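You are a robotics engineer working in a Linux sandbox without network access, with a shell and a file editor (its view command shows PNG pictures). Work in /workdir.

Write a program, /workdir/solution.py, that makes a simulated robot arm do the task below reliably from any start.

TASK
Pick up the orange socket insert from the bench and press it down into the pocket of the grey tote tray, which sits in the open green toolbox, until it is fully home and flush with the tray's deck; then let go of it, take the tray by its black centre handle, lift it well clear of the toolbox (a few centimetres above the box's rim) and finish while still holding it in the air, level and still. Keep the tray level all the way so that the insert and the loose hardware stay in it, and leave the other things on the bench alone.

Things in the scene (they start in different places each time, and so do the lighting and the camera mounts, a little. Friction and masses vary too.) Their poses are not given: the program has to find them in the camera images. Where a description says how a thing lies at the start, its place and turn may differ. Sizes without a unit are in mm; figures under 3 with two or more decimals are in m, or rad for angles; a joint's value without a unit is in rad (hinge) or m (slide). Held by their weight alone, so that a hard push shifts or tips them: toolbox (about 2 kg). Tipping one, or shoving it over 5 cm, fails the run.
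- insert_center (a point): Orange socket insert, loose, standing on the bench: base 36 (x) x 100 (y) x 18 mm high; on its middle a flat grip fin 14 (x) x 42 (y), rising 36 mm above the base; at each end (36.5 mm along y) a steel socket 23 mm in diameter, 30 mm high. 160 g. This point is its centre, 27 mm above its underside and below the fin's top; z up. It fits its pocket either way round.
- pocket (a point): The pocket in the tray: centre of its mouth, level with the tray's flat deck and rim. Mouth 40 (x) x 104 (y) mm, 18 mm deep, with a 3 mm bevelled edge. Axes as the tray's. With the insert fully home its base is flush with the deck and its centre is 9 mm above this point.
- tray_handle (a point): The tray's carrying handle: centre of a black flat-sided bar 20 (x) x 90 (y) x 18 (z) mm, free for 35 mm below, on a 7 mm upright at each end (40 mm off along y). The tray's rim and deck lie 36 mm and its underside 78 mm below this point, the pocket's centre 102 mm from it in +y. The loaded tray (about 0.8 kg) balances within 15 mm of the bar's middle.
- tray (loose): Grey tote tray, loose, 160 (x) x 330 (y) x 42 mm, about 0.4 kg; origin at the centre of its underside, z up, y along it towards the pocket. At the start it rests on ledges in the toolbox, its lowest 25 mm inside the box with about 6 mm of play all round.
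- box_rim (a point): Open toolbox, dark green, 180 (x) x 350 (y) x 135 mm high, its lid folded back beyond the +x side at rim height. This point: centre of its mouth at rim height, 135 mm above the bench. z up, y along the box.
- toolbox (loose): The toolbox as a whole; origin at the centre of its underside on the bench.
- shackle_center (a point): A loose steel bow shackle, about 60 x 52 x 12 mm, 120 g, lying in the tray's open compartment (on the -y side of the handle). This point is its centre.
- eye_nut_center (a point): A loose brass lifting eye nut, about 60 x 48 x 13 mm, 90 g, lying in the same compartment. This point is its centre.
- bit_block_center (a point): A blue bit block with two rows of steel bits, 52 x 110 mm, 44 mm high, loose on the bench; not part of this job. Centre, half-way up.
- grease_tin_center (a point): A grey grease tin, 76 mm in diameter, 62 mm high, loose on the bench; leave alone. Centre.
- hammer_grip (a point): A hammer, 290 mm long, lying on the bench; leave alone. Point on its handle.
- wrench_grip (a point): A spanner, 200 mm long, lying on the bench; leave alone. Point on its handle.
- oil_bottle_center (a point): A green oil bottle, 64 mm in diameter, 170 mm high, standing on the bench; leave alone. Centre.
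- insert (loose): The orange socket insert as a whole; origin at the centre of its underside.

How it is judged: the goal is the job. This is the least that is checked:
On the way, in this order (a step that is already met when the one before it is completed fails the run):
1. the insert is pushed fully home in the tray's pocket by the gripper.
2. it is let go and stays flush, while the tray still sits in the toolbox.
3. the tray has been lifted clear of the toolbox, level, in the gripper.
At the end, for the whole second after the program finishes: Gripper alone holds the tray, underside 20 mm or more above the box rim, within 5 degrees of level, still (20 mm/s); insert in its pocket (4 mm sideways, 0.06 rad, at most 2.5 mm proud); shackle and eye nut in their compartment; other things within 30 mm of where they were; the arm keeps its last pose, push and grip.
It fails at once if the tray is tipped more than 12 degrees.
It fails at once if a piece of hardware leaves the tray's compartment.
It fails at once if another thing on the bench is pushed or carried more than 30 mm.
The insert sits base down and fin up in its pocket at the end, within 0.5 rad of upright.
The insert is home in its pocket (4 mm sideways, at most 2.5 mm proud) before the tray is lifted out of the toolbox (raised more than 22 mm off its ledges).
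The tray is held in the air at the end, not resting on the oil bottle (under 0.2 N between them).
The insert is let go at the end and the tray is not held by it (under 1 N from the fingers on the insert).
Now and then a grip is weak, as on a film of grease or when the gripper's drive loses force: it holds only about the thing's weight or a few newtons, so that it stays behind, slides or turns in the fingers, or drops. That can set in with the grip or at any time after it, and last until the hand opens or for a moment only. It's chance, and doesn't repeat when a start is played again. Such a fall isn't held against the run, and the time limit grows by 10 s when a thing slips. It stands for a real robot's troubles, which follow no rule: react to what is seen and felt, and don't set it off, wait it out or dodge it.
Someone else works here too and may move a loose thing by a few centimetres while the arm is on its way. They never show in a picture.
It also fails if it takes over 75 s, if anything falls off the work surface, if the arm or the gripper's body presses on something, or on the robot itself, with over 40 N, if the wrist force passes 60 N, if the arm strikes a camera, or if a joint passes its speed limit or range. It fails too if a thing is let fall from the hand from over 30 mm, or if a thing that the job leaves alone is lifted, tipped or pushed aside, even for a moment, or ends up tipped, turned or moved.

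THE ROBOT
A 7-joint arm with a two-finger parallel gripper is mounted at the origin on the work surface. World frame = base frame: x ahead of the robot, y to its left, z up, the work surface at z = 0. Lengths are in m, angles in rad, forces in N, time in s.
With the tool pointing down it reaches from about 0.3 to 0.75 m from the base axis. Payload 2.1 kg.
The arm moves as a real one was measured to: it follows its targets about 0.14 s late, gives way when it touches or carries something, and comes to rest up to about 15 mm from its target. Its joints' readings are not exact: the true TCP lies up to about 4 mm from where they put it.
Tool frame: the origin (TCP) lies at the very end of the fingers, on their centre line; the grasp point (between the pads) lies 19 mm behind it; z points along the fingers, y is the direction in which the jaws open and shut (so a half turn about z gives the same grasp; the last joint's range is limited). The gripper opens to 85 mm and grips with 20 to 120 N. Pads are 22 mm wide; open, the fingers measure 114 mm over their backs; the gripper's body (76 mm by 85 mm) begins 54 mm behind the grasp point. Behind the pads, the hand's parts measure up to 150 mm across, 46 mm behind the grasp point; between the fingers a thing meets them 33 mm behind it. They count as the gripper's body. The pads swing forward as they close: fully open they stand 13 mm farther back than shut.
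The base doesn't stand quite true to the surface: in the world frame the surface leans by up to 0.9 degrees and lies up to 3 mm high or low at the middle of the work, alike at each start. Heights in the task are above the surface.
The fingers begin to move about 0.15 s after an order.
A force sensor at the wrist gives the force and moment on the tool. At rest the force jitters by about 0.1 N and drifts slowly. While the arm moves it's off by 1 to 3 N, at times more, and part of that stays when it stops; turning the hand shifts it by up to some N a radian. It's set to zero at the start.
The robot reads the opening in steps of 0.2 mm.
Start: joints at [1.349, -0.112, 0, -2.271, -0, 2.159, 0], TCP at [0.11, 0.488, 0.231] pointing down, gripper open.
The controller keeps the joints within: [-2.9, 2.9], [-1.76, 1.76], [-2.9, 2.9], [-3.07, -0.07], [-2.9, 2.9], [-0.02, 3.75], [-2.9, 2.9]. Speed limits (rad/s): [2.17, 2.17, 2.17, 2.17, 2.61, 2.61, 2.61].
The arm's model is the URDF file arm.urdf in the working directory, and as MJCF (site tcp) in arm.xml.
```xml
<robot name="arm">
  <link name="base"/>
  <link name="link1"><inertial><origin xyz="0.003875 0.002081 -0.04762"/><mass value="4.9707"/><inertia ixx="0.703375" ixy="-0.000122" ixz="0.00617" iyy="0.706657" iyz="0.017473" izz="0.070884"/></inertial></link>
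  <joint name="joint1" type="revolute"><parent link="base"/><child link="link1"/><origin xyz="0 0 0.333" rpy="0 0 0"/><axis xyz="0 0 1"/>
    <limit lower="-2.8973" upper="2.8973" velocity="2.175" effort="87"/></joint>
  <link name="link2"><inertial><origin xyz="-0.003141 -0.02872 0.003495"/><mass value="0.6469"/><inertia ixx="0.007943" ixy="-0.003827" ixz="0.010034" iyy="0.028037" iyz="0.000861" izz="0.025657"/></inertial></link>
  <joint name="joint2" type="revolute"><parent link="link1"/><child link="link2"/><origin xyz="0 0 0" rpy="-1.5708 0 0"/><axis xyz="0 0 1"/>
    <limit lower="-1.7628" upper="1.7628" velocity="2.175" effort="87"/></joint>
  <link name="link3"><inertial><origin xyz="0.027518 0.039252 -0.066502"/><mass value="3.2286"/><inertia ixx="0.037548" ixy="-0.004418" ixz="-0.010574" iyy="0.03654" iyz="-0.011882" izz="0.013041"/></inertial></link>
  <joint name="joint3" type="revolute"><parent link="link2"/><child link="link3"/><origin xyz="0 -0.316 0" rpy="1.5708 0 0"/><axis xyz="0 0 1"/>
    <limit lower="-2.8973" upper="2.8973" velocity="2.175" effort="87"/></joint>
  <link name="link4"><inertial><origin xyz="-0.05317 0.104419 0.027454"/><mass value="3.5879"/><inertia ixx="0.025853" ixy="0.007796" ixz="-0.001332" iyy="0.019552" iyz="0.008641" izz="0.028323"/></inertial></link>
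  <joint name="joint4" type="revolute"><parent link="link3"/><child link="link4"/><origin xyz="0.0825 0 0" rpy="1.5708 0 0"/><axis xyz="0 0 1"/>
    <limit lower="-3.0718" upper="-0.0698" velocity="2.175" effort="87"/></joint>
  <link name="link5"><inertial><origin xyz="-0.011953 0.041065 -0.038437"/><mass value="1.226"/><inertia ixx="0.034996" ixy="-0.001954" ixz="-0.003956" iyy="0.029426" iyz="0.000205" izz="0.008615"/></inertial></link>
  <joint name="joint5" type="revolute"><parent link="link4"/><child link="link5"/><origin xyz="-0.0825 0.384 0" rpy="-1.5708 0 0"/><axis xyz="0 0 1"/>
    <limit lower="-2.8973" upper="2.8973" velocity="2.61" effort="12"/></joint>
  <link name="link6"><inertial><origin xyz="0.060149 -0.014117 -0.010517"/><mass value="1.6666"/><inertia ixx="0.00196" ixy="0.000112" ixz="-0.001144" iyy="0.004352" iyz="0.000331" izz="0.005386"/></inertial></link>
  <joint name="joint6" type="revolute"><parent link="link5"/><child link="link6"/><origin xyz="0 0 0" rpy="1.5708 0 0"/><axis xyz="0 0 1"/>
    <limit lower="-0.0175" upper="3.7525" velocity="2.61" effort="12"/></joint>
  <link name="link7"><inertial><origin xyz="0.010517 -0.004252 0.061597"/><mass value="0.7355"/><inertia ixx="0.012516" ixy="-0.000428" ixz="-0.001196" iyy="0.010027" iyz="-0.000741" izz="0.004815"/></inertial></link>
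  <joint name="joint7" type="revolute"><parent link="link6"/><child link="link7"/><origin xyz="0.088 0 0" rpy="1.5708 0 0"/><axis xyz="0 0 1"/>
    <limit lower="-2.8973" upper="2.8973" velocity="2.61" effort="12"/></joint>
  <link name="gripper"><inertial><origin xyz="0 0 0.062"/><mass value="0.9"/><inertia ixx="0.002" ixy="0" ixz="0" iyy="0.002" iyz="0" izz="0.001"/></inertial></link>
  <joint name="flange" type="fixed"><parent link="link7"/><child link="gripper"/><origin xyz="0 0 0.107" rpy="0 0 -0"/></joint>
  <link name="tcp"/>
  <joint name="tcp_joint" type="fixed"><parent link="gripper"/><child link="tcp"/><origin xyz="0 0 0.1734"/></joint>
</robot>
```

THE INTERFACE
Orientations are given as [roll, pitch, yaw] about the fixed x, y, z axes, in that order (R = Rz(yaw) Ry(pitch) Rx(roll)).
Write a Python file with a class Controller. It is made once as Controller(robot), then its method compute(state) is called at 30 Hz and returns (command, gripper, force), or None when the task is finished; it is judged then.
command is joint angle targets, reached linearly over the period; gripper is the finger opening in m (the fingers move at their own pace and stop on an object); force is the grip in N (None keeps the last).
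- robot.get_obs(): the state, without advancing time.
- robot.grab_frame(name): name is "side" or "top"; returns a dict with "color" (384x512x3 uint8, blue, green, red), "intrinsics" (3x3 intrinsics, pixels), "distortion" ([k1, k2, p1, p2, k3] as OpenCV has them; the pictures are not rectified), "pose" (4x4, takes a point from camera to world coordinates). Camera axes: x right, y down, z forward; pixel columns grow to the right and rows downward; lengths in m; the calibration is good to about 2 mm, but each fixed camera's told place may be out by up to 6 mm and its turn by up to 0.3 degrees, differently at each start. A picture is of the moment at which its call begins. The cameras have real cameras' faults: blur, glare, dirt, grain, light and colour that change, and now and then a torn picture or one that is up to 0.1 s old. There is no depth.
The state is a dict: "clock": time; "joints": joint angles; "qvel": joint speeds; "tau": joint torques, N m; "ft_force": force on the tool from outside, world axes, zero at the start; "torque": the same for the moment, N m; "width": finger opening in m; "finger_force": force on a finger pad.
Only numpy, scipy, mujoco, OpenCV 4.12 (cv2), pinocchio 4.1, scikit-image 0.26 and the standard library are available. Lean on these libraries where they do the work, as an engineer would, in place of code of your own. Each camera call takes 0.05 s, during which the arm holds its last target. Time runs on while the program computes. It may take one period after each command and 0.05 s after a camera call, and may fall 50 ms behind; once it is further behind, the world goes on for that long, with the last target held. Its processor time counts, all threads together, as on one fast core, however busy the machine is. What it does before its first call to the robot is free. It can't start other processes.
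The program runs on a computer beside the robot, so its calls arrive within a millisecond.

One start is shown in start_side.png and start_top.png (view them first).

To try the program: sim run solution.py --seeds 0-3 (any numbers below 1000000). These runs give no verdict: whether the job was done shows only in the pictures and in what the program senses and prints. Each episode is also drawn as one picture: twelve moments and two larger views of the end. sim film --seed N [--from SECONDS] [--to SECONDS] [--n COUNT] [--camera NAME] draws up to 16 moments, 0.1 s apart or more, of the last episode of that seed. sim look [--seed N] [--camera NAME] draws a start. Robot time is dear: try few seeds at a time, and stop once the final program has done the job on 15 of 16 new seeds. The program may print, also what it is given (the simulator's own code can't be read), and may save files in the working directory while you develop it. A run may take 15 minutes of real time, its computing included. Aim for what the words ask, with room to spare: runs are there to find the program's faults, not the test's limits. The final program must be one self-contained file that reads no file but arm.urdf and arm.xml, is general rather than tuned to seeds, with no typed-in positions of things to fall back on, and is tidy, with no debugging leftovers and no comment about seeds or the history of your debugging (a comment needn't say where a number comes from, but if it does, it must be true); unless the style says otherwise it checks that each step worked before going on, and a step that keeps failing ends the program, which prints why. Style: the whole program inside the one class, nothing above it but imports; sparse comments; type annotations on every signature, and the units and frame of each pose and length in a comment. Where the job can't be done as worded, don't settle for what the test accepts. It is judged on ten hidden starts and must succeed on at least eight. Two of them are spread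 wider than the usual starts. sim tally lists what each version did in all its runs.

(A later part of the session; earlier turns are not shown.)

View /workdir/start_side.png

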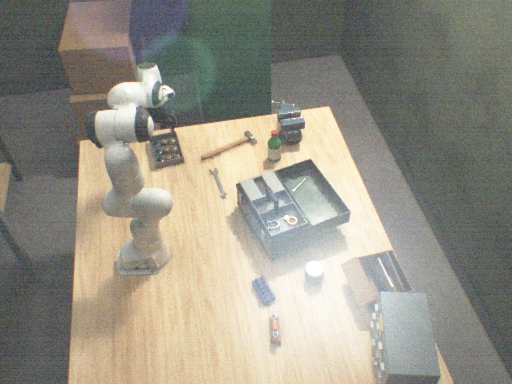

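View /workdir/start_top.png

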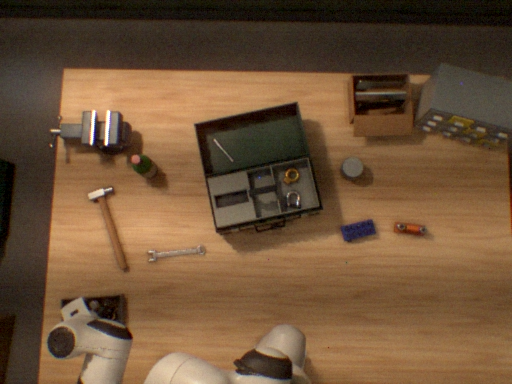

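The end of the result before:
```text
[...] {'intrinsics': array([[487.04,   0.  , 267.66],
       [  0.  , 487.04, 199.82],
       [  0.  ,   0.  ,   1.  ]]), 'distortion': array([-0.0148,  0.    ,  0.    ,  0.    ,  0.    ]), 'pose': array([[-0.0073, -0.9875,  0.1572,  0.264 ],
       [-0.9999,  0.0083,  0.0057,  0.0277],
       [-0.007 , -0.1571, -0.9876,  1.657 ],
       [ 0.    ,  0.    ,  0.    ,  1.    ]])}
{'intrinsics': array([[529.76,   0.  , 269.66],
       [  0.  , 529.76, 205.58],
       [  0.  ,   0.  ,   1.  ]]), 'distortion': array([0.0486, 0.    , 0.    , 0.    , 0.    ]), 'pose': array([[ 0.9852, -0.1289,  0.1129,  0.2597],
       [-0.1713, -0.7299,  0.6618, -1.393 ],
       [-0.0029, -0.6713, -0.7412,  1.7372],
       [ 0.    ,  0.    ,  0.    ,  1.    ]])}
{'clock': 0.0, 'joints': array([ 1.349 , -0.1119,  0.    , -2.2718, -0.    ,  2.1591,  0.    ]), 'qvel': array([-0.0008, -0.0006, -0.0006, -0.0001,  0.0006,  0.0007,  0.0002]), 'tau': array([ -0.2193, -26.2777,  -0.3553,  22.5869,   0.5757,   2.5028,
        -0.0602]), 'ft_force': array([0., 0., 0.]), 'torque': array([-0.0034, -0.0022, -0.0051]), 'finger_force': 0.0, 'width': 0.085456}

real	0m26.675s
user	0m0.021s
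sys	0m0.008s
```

```bash
cd /workdir; i=0; for h in 53a06f cda8c1 2d3edb bbf382 438618 a4cf44 fc391f 245311 63cd7c 75f1c5 6a28b1 90d7d4 7bd430 ce686e f85e3f b63010; do mv data/g_$h.pkl data/s$i.pkl; i=$((i+1)); done
cat > dev/u.py <<'E'
import pickle,cv2,numpy as np
np.set_printoptions(precision=4,suppress=True,linewidth=160)
def load(i): return pickle.load(open(f'/workdir/data/s{i}.pkl','rb'))
def avg(fr):
    f=dict(fr[0]); f['color']=np.mean([x['color'] for x in fr],0).astype(np.float32); return f
def proj(f,P):
    T=f['pose']; c=(P-T[:3,3])@T[:3,:3]; x=c[...,:2]/c[...,2:]
    x=x*(1+f['distortion'][0]*(x**2).sum(-1,keepdims=True))
    K=f['intrinsics']; return x*K[0,0]+K[:2,2]
def ortho(f,x0,x1,y0,y1,z,res):
    X,Y=np.meshgrid(np.arange(x1,x0,-res),np.arange(y1,y0,-res),indexing='ij')
    uv=proj(f,np.stack([X,Y,X*0+z],-1)).astype(np.float32)
    return cv2.remap(f['color'],uv[...,0],uv[...,1],cv2.INTER_CUBIC)
def norm(a): return np.clip(a*255/np.percentile(a,99.5),0,255).astype(np.uint8)
def mont(ims,n): 
    ims=list(ims)+[ims[0]*0]*(-len(ims)%n)
    return np.vstack([np.hstack(ims[i:i+n]) for i in range(0,len(ims),n)])
E
cd dev; python -c "
from u import *
cv2.imwrite('/tmp/a.png',mont([norm(ortho(avg(load(i)['top']),.3,.75,-.6,.35,.152,.0015)) for i in range(15)],3))
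cv2.imwrite('/tmp/b.png',mont([norm(ortho(avg(load(i)['side']),.3,.75,-.6,.35,.152,.0015)) for i in range(15)],3))
"
```

View /tmp/a.png

View /tmp/b.png

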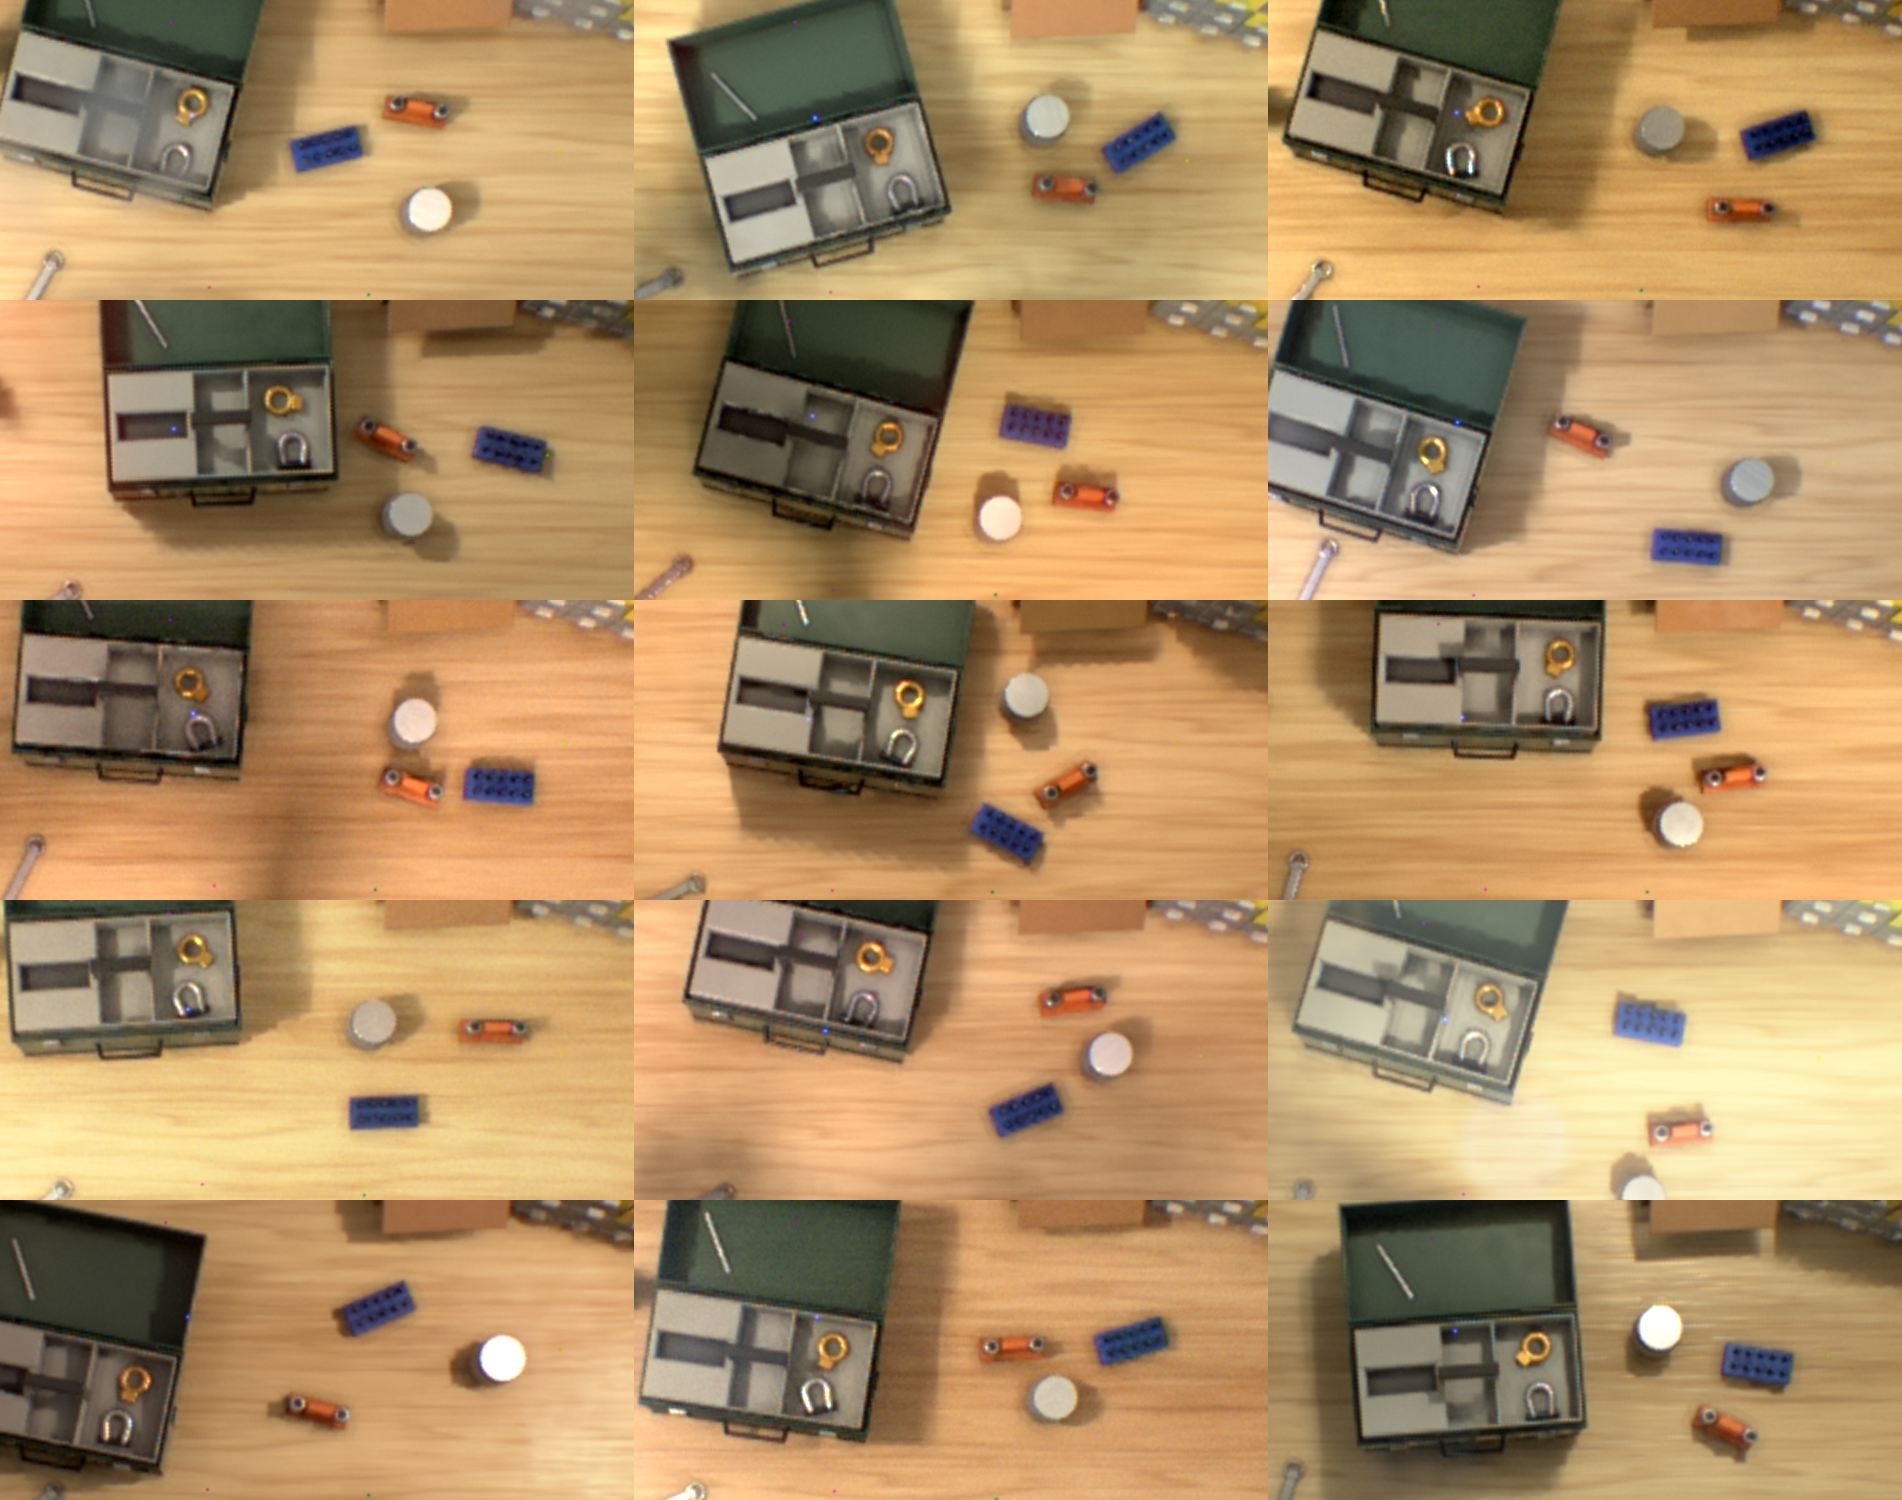

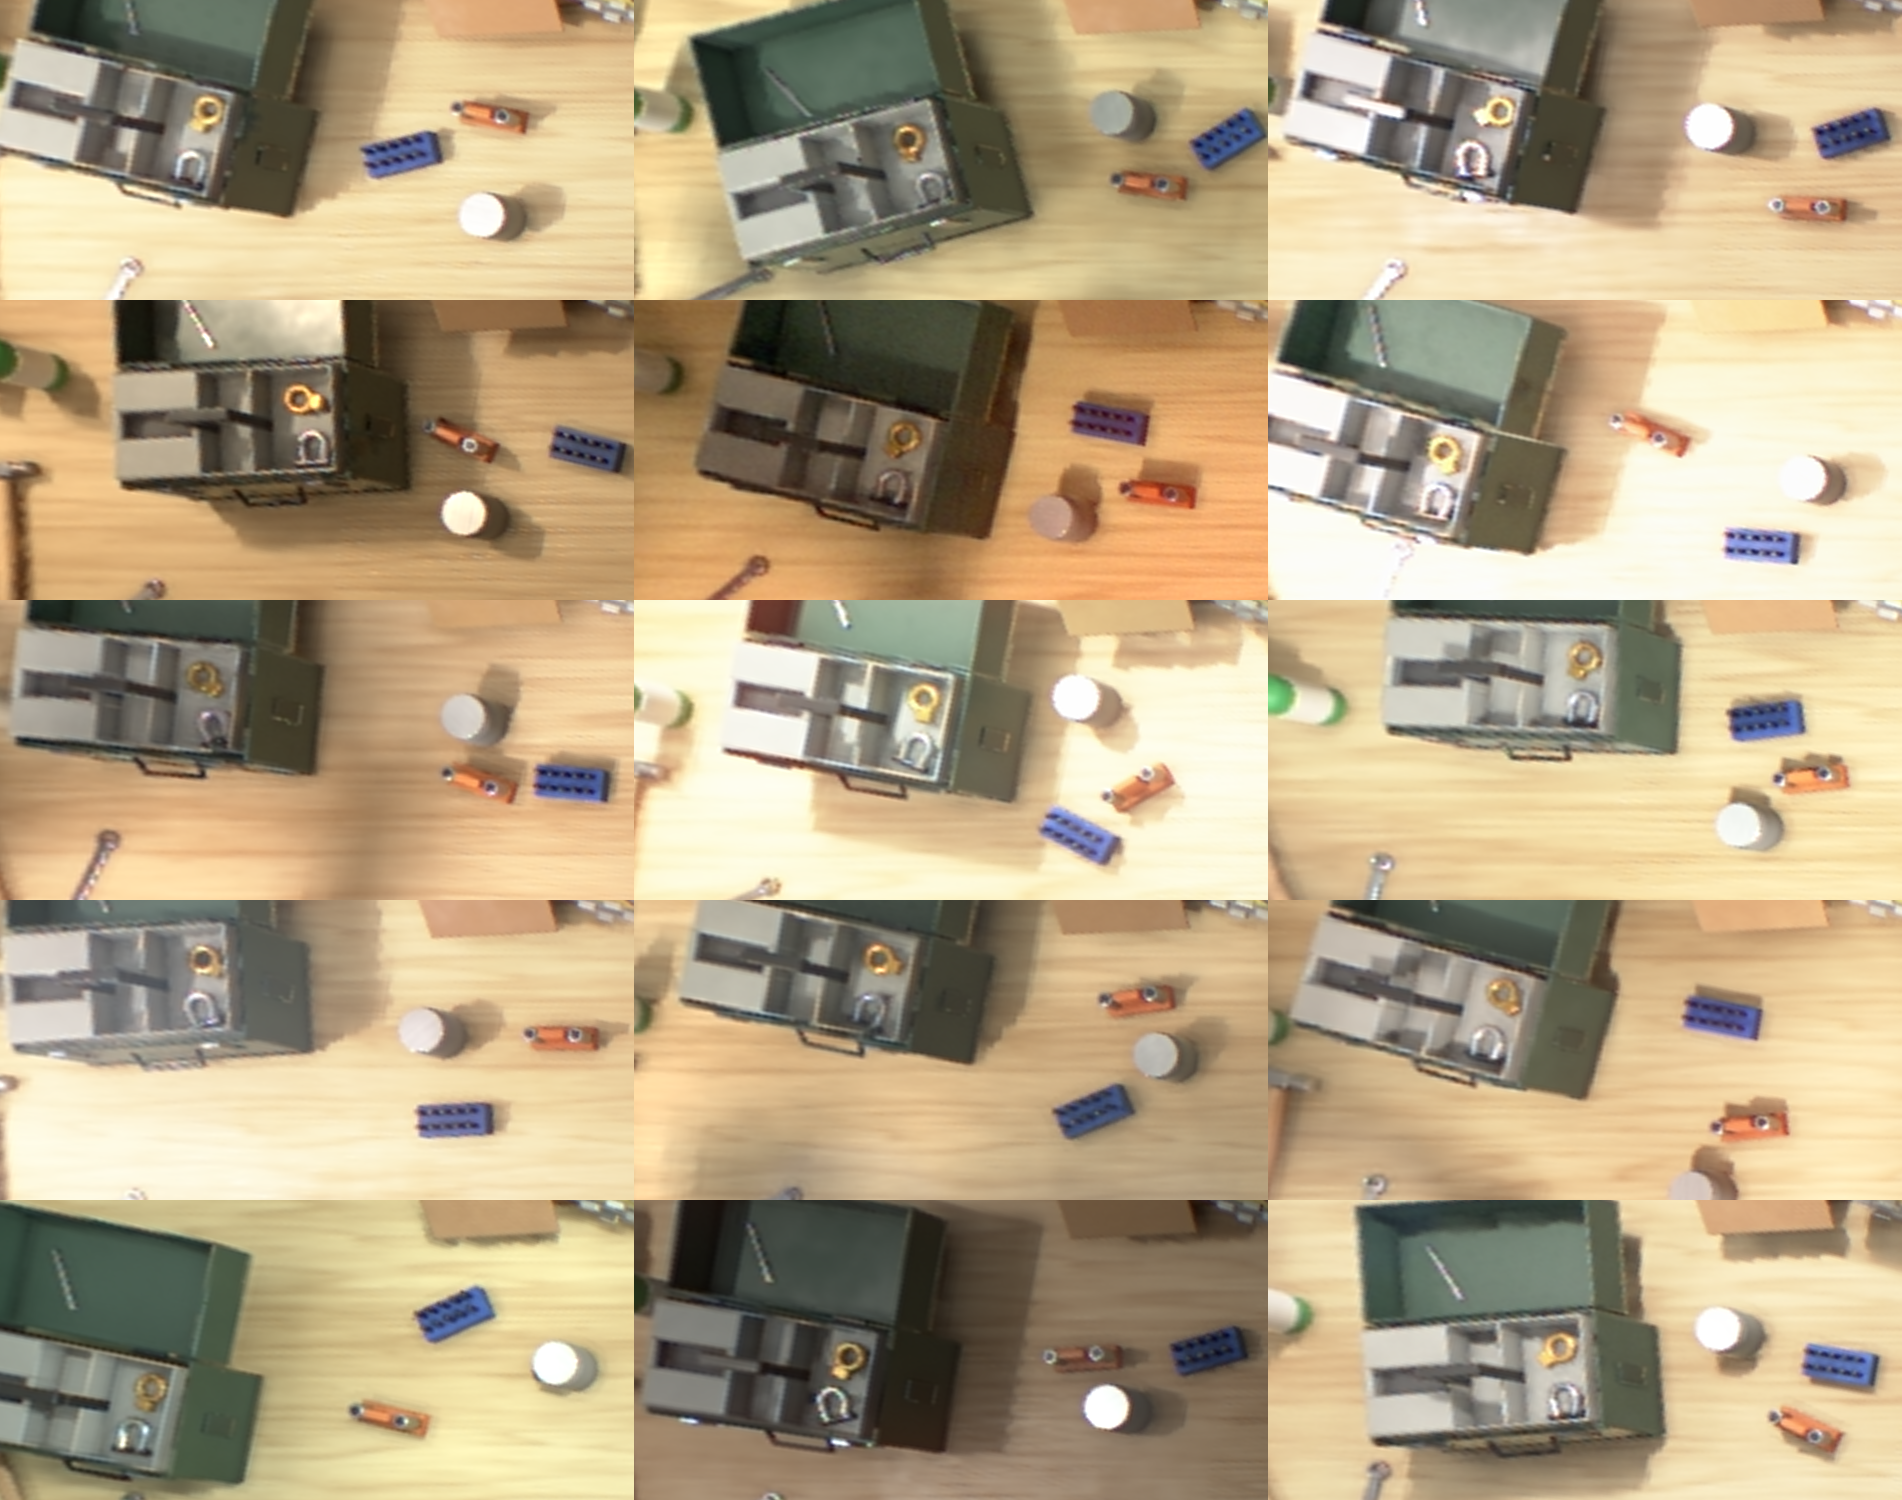

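```bash
cd /workdir/dev; cat > t1.py <<'E'
from u import *
from scipy.optimize import minimize
def local(f,p,z,hx,hy,res):
    X,Y=np.meshgrid(np.arange(hx,-hx-1e-9,-res),np.arange(hy,-hy-1e-9,-res),indexing='ij')
    c,s=np.cos(p[2]),np.sin(p[2])
    uv=proj(f,np.stack([p[0]+c*X-s*Y,p[1]+s*X+c*Y,X*0+z],-1)).astype(np.float32)
    return cv2.remap(f['color'],uv[...,0],uv[...,1],cv2.INTER_CUBIC),X,Y
def tmpl(X,Y):
    t=np.zeros_like(X); t[(abs(X)<.08)&(abs(Y)<.165)]=.6; t[(abs(X)<.08)&(Y<.165)&(Y>.04)]=1
    t[(abs(X)<.02)&(abs(Y-.102)<.052)]=.1; t[(abs(X)<.01)&(abs(Y)<.045)]=.1
    return t.astype(np.float32)
acc=[];accs=[];P=[]
for i in range(16):
    d=load(i);f=avg(d['top']);best=(-1,)
    _,X,Y=local(f,[0,0,0],.152,.088,.172,.004);T=tmpl(X,Y)
    for a in np.arange(-.5,.5,.04):
        im,X,Y=local(f,[.55,.05,a],.152,.3,.5,.004)
        r=cv2.matchTemplate(np.log(im[...,0].clip(0)+10),T,cv2.TM_CCOEFF_NORMED);_,m,_,l=cv2.minMaxLoc(r)
        if m>best[0]:
            x,y=X[l[1]+22,0],Y[0,l[0]+43];best=(m,[.55+np.cos(a)*x-np.sin(a)*y,.05+np.sin(a)*x+np.cos(a)*y,a])
    def cost(p,f):
        im,X,Y=local(f,p*[.001,.001,.01],.152,.088,.172,.001);return -np.corrcoef(im.mean(2).ravel(),cv2.GaussianBlur(tmpl(X,Y),(0,0),2).ravel())[0,1]
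    p0=np.array(best[1])/[.001,.001,.01]
    p=minimize(cost,p0,args=(f,),method='Nelder-Mead',options=dict(initial_simplex=p0+np.vstack([np.zeros(3),2*np.eye(3)]),xatol=.05)).x*[.001,.001,.01]
    print(i,best[0],p);P.append(p)
    im=local(f,p,.152,.3,.22,.0005)[0][:880];acc.append(im/im.mean())
    im=local(avg(d['side']),p,.152,.3,.3,.0005)[0][:880];accs.append(im/im.mean())
cv2.imwrite('/tmp/a.png',norm(np.mean(acc,0)))
cv2.imwrite('/tmp/b.png',norm(np.vstack([accs[3][380:],accs[14][380:],accs[1][380:]])))
m=np.mean(acc,0).mean(2)
print('along y at x=.05',[(round((440-j)*.5),round(float(m[490:510,j].mean()),2)) for j in range(70,820,4)])
print('along x at y=.1',[(round((600-j)*.5),round(float(m[j,220:260].mean()),2)) for j in range(400,820,4)])
# chromatic aberration
for c in ('top','side'):
  for i in range(0,16,3):
    im=avg(load(i)[c])['color'];o=[]
    hp=lambda a:a-cv2.GaussianBlur(a,(0,0),2)
    for k in (0,2):
        _,W=cv2.findTransformECC(hp(im[...,1].copy()),hp(im[...,k].copy()),np.eye(2,3,dtype=np.float32),cv2.MOTION_AFFINE,(3,50,1e-5),None,1)
        o+=[W[0,0]-1,W[1,1]-1,*(W@[256,192,1]-[256,192])]
    print(c,np.array(o))
E
python t1.py
```

View /tmp/a.png

View /tmp/b.png

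```text
0 0.693928599357605 [ 0.5829  0.1795 -0.2456]
1 0.7971229553222656 [0.4774 0.0634 0.2742]
2 0.7367011904716492 [ 0.5822  0.1383 -0.2742]
3 0.7512742280960083 [0.5661 0.0196 0.0437]
4 0.694875955581665 [ 0.5376  0.0736 -0.2562]
5 0.7009830474853516 [ 0.5186  0.2049 -0.2934]
6 0.7879123091697693 [ 0.6059  0.1559 -0.0664]
7 0.7037035226821899 [ 0.5905  0.0406 -0.1604]
8 0.7073637247085571 [ 0.6421  0.0203 -0.0306]
9 0.7034343481063843 [0.6429 0.1662 0.0612]
10 0.707471489906311 [ 0.6528  0.0887 -0.2057]
11 0.6808165311813354 [ 0.5959  0.1254 -0.2815]
12 0.7562383413314819 [ 0.4681  0.263  -0.2014]
13 0.682002604007721 [ 0.5119  0.1619 -0.1482]
14 0.7251018285751343 [0.4875 0.05   0.0746]
15 0.7326961159706116 [0.5046 0.1348 0.1031]
along y at x=.05 [(185, 1.2), (183, 1.19), (181, 1.19), (179, 1.18), (177, 1.15), (175, 1.06), (173, 0.86), (171, 0.66), (169, 0.63), (167, 0.86), (165, 1.24), (163, 1.51), (161, 1.6), (159, 1.61), (157, 1.61), (155, 1.61), (153, 1.61), (151, 1.61), (149, 1.61), (147, 1.61), (145, 1.61), (143, 1.61), (141, 1.61), (139, 1.61), (137, 1.61), (135, 1.61), (133, 1.61), (131, 1.61), (129, 1.61), (127, 1.61), (125, 1.61), (123, 1.6), (121, 1.6), (119, 1.6), (117, 1.6), (115, 1.6), (113, 1.6), (111, 1.6), (109, 1.6), (107, 1.6), (105, 1.6), (103, 1.6), (101, 1.6), (99, 1.6), (97, 1.6), (95, 1.6), (93, 1.6), (91, 1.6), (89, 1.6), (87, 1.6), (85, 1.6), (83, 1.6), (81, 1.59), (79, 1.59), (77, 1.59), (75, 1.59), (73, 1.59), (71, 1.58), (69, 1.58), (67, 1.58), (65, 1.59), (63, 1.59), (61, 1.58), (59, 1.58), (57, 1.57), (55, 1.57), (53, 1.57), (51, 1.57), (49, 1.57), (47, 1.57), (45, 1.57), (43, 1.54), (41, 1.47), (39, 1.28), (37, 1.04), (35, 0.86), (33, 0.75), (31, 0.71), (29, 0.72), (27, 0.76), (25, 0.78), (23, 0.81), (21, 0.84), (19, 0.86), (17, 0.9), (15, 0.94), (13, 0.98), (11, 1.01), (9, 1.05), (7, 1.09), (5, 1.12), (3, 1.14), (1, 1.16), (-1, 1.17), (-3, 1.17), (-5, 1.17), (-7, 1.16), (-9, 1.16), (-11, 1.15), (-13, 1.14), (-15, 1.12), (-17, 1.08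), (-19, 1.03), (-21, 0.99), (-23, 0.96), (-25, 0.94), (-27, 0.93), (-29, 0.92), (-31, 0.91), (-33, 0.88), (-35, 0.9), (-37, 1.01), (-39, 1.21), (-41, 1.31), (-43, 1.2), (-45, 1.03), (-47, 0.94), (-49, 0.92), (-51, 0.94), (-53, 0.95), (-55, 0.96), (-57, 0.95), (-59, 0.95), (-61, 0.97), (-63, 0.99), (-65, 1.01), (-67, 1.01), (-69, 1.01), (-71, 1.02), (-73, 1.03), (-75, 1.05), (-77, 1.06), (-79, 1.06), (-81, 1.06), (-83, 1.09), (-85, 1.13), (-87, 1.15), (-89, 1.16), (-91, 1.16), (-93, 1.17), (-95, 1.2), (-97, 1.22), (-99, 1.21), (-101, 1.18), (-103, 1.13), (-105, 1.09), (-107, 1.06), (-109, 1.07), (-111, 1.09), (-113, 1.1), (-115, 1.11), (-117, 1.13), (-119, 1.16), (-121, 1.2), (-123, 1.23), (-125, 1.23), (-127, 1.2), (-129, 1.19), (-131, 1.19), (-133, 1.19), (-135, 1.19), (-137, 1.18), (-139, 1.16), (-141, 1.14), (-143, 1.11), (-145, 1.08), (-147, 1.06), (-149, 1.05), (-151, 1.03), (-153, 1.0), (-155, 0.97), (-157, 0.99), (-159, 1.07), (-161, 1.18), (-163, 1.22), (-165, 0.98), (-167, 0.61), (-169, 0.44), (-171, 0.53), (-173, 0.77), (-175, 1.0), (-177, 1.12), (-179, 1.16), (-181, 1.16), (-183, 1.16), (-185, 1.17), (-187, 1.18), (-189, 1.19)]
along x at y=.1 [(100, 0.55), (98, 0.55), (96, 0.55), (94, 0.55), (92, 0.52), (90, 0.46), (88, 0.4), (86, 0.39), (84, 0.52), (82, 0.84), (80, 1.2), (78, 1.41), (76, 1.51), (74, 1.57), (72, 1.59), (70, 1.6), (68, 1.6), (66, 1.6), (64, 1.6), (62, 1.6), (60, 1.6), (58, 1.6), (56, 1.6), (54, 1.6), (52, 1.6), (50, 1.6), (48, 1.6), (46, 1.6), (44, 1.6), (42, 1.6), (40, 1.6), (38, 1.6), (36, 1.6), (34, 1.6), (32, 1.6), (30, 1.61), (28, 1.61), (26, 1.6), (24, 1.52), (22, 1.34), (20, 1.06), (18, 0.79), (16, 0.62), (14, 0.58), (12, 0.6), (10, 0.64), (8, 0.67), (6, 0.69), (4, 0.72), (2, 0.75), (0, 0.77), (-2, 0.77), (-4, 0.76), (-6, 0.75), (-8, 0.73), (-10, 0.7), (-12, 0.66), (-14, 0.61), (-16, 0.62), (-18, 0.76), (-20, 1.03), (-22, 1.3), (-24, 1.48), (-26, 1.57), (-28, 1.59), (-30, 1.59), (-32, 1.59), (-34, 1.59), (-36, 1.6), (-38, 1.6), (-40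, 1.6), (-42, 1.6), (-44, 1.6), (-46, 1.6), (-48, 1.6), (-50, 1.6), (-52, 1.6), (-54, 1.6), (-56, 1.6), (-58, 1.6), (-60, 1.6), (-62, 1.6), (-64, 1.6), (-66, 1.6), (-68, 1.6), (-70, 1.6), (-72, 1.61), (-74, 1.58), (-76, 1.51), (-78, 1.33), (-80, 1.04), (-82, 0.72), (-84, 0.49), (-86, 0.41), (-88, 0.45), (-90, 0.53), (-92, 0.61), (-94, 0.71), (-96, 0.84), (-98, 0.93), (-100, 0.95), (-102, 0.95), (-104, 0.95), (-106, 0.93), (-108, 0.91)]
top [-0.0023 -0.0026  0.0234 -0.0172  0.0021  0.0022 -0.0033 -0.001 ]
top [-0.0025 -0.0029  0.0355  0.0008  0.002   0.0022 -0.003  -0.0175]
top [-0.002  -0.0025  0.0151 -0.0217  0.0019  0.0022 -0.0188 -0.0053]
top [-0.0019 -0.0024  0.0441 -0.0116  0.0021  0.0022 -0.0352 -0.0179]
top [-0.0024 -0.0027 -0.0221 -0.0108  0.0021  0.0021 -0.0049 -0.0017]
top [-0.0023 -0.0027  0.0094 -0.0034  0.002   0.0021 -0.0121 -0.0011]
side [-0.0014 -0.0011 -0.0023 -0.001   0.0015  0.0015  0.0063 -0.0165]
side [-0.0013 -0.0012  0.0012 -0.0055  0.0015  0.0016  0.0009 -0.0156]
side [-0.0014 -0.0012 -0.001  -0.0156  0.0017  0.0013 -0.0173 -0.0094]
side [-0.0013 -0.0011  0.0033  0.0037  0.0016  0.0014 -0.0009 -0.0183]
side [-0.0014 -0.0013 -0.0019 -0.024   0.0016  0.0014 -0.002  -0.0026]
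side [-0.0014 -0.001   0.0006 -0.0104  0.0015  0.0012  0.0044 -0.0035]
```

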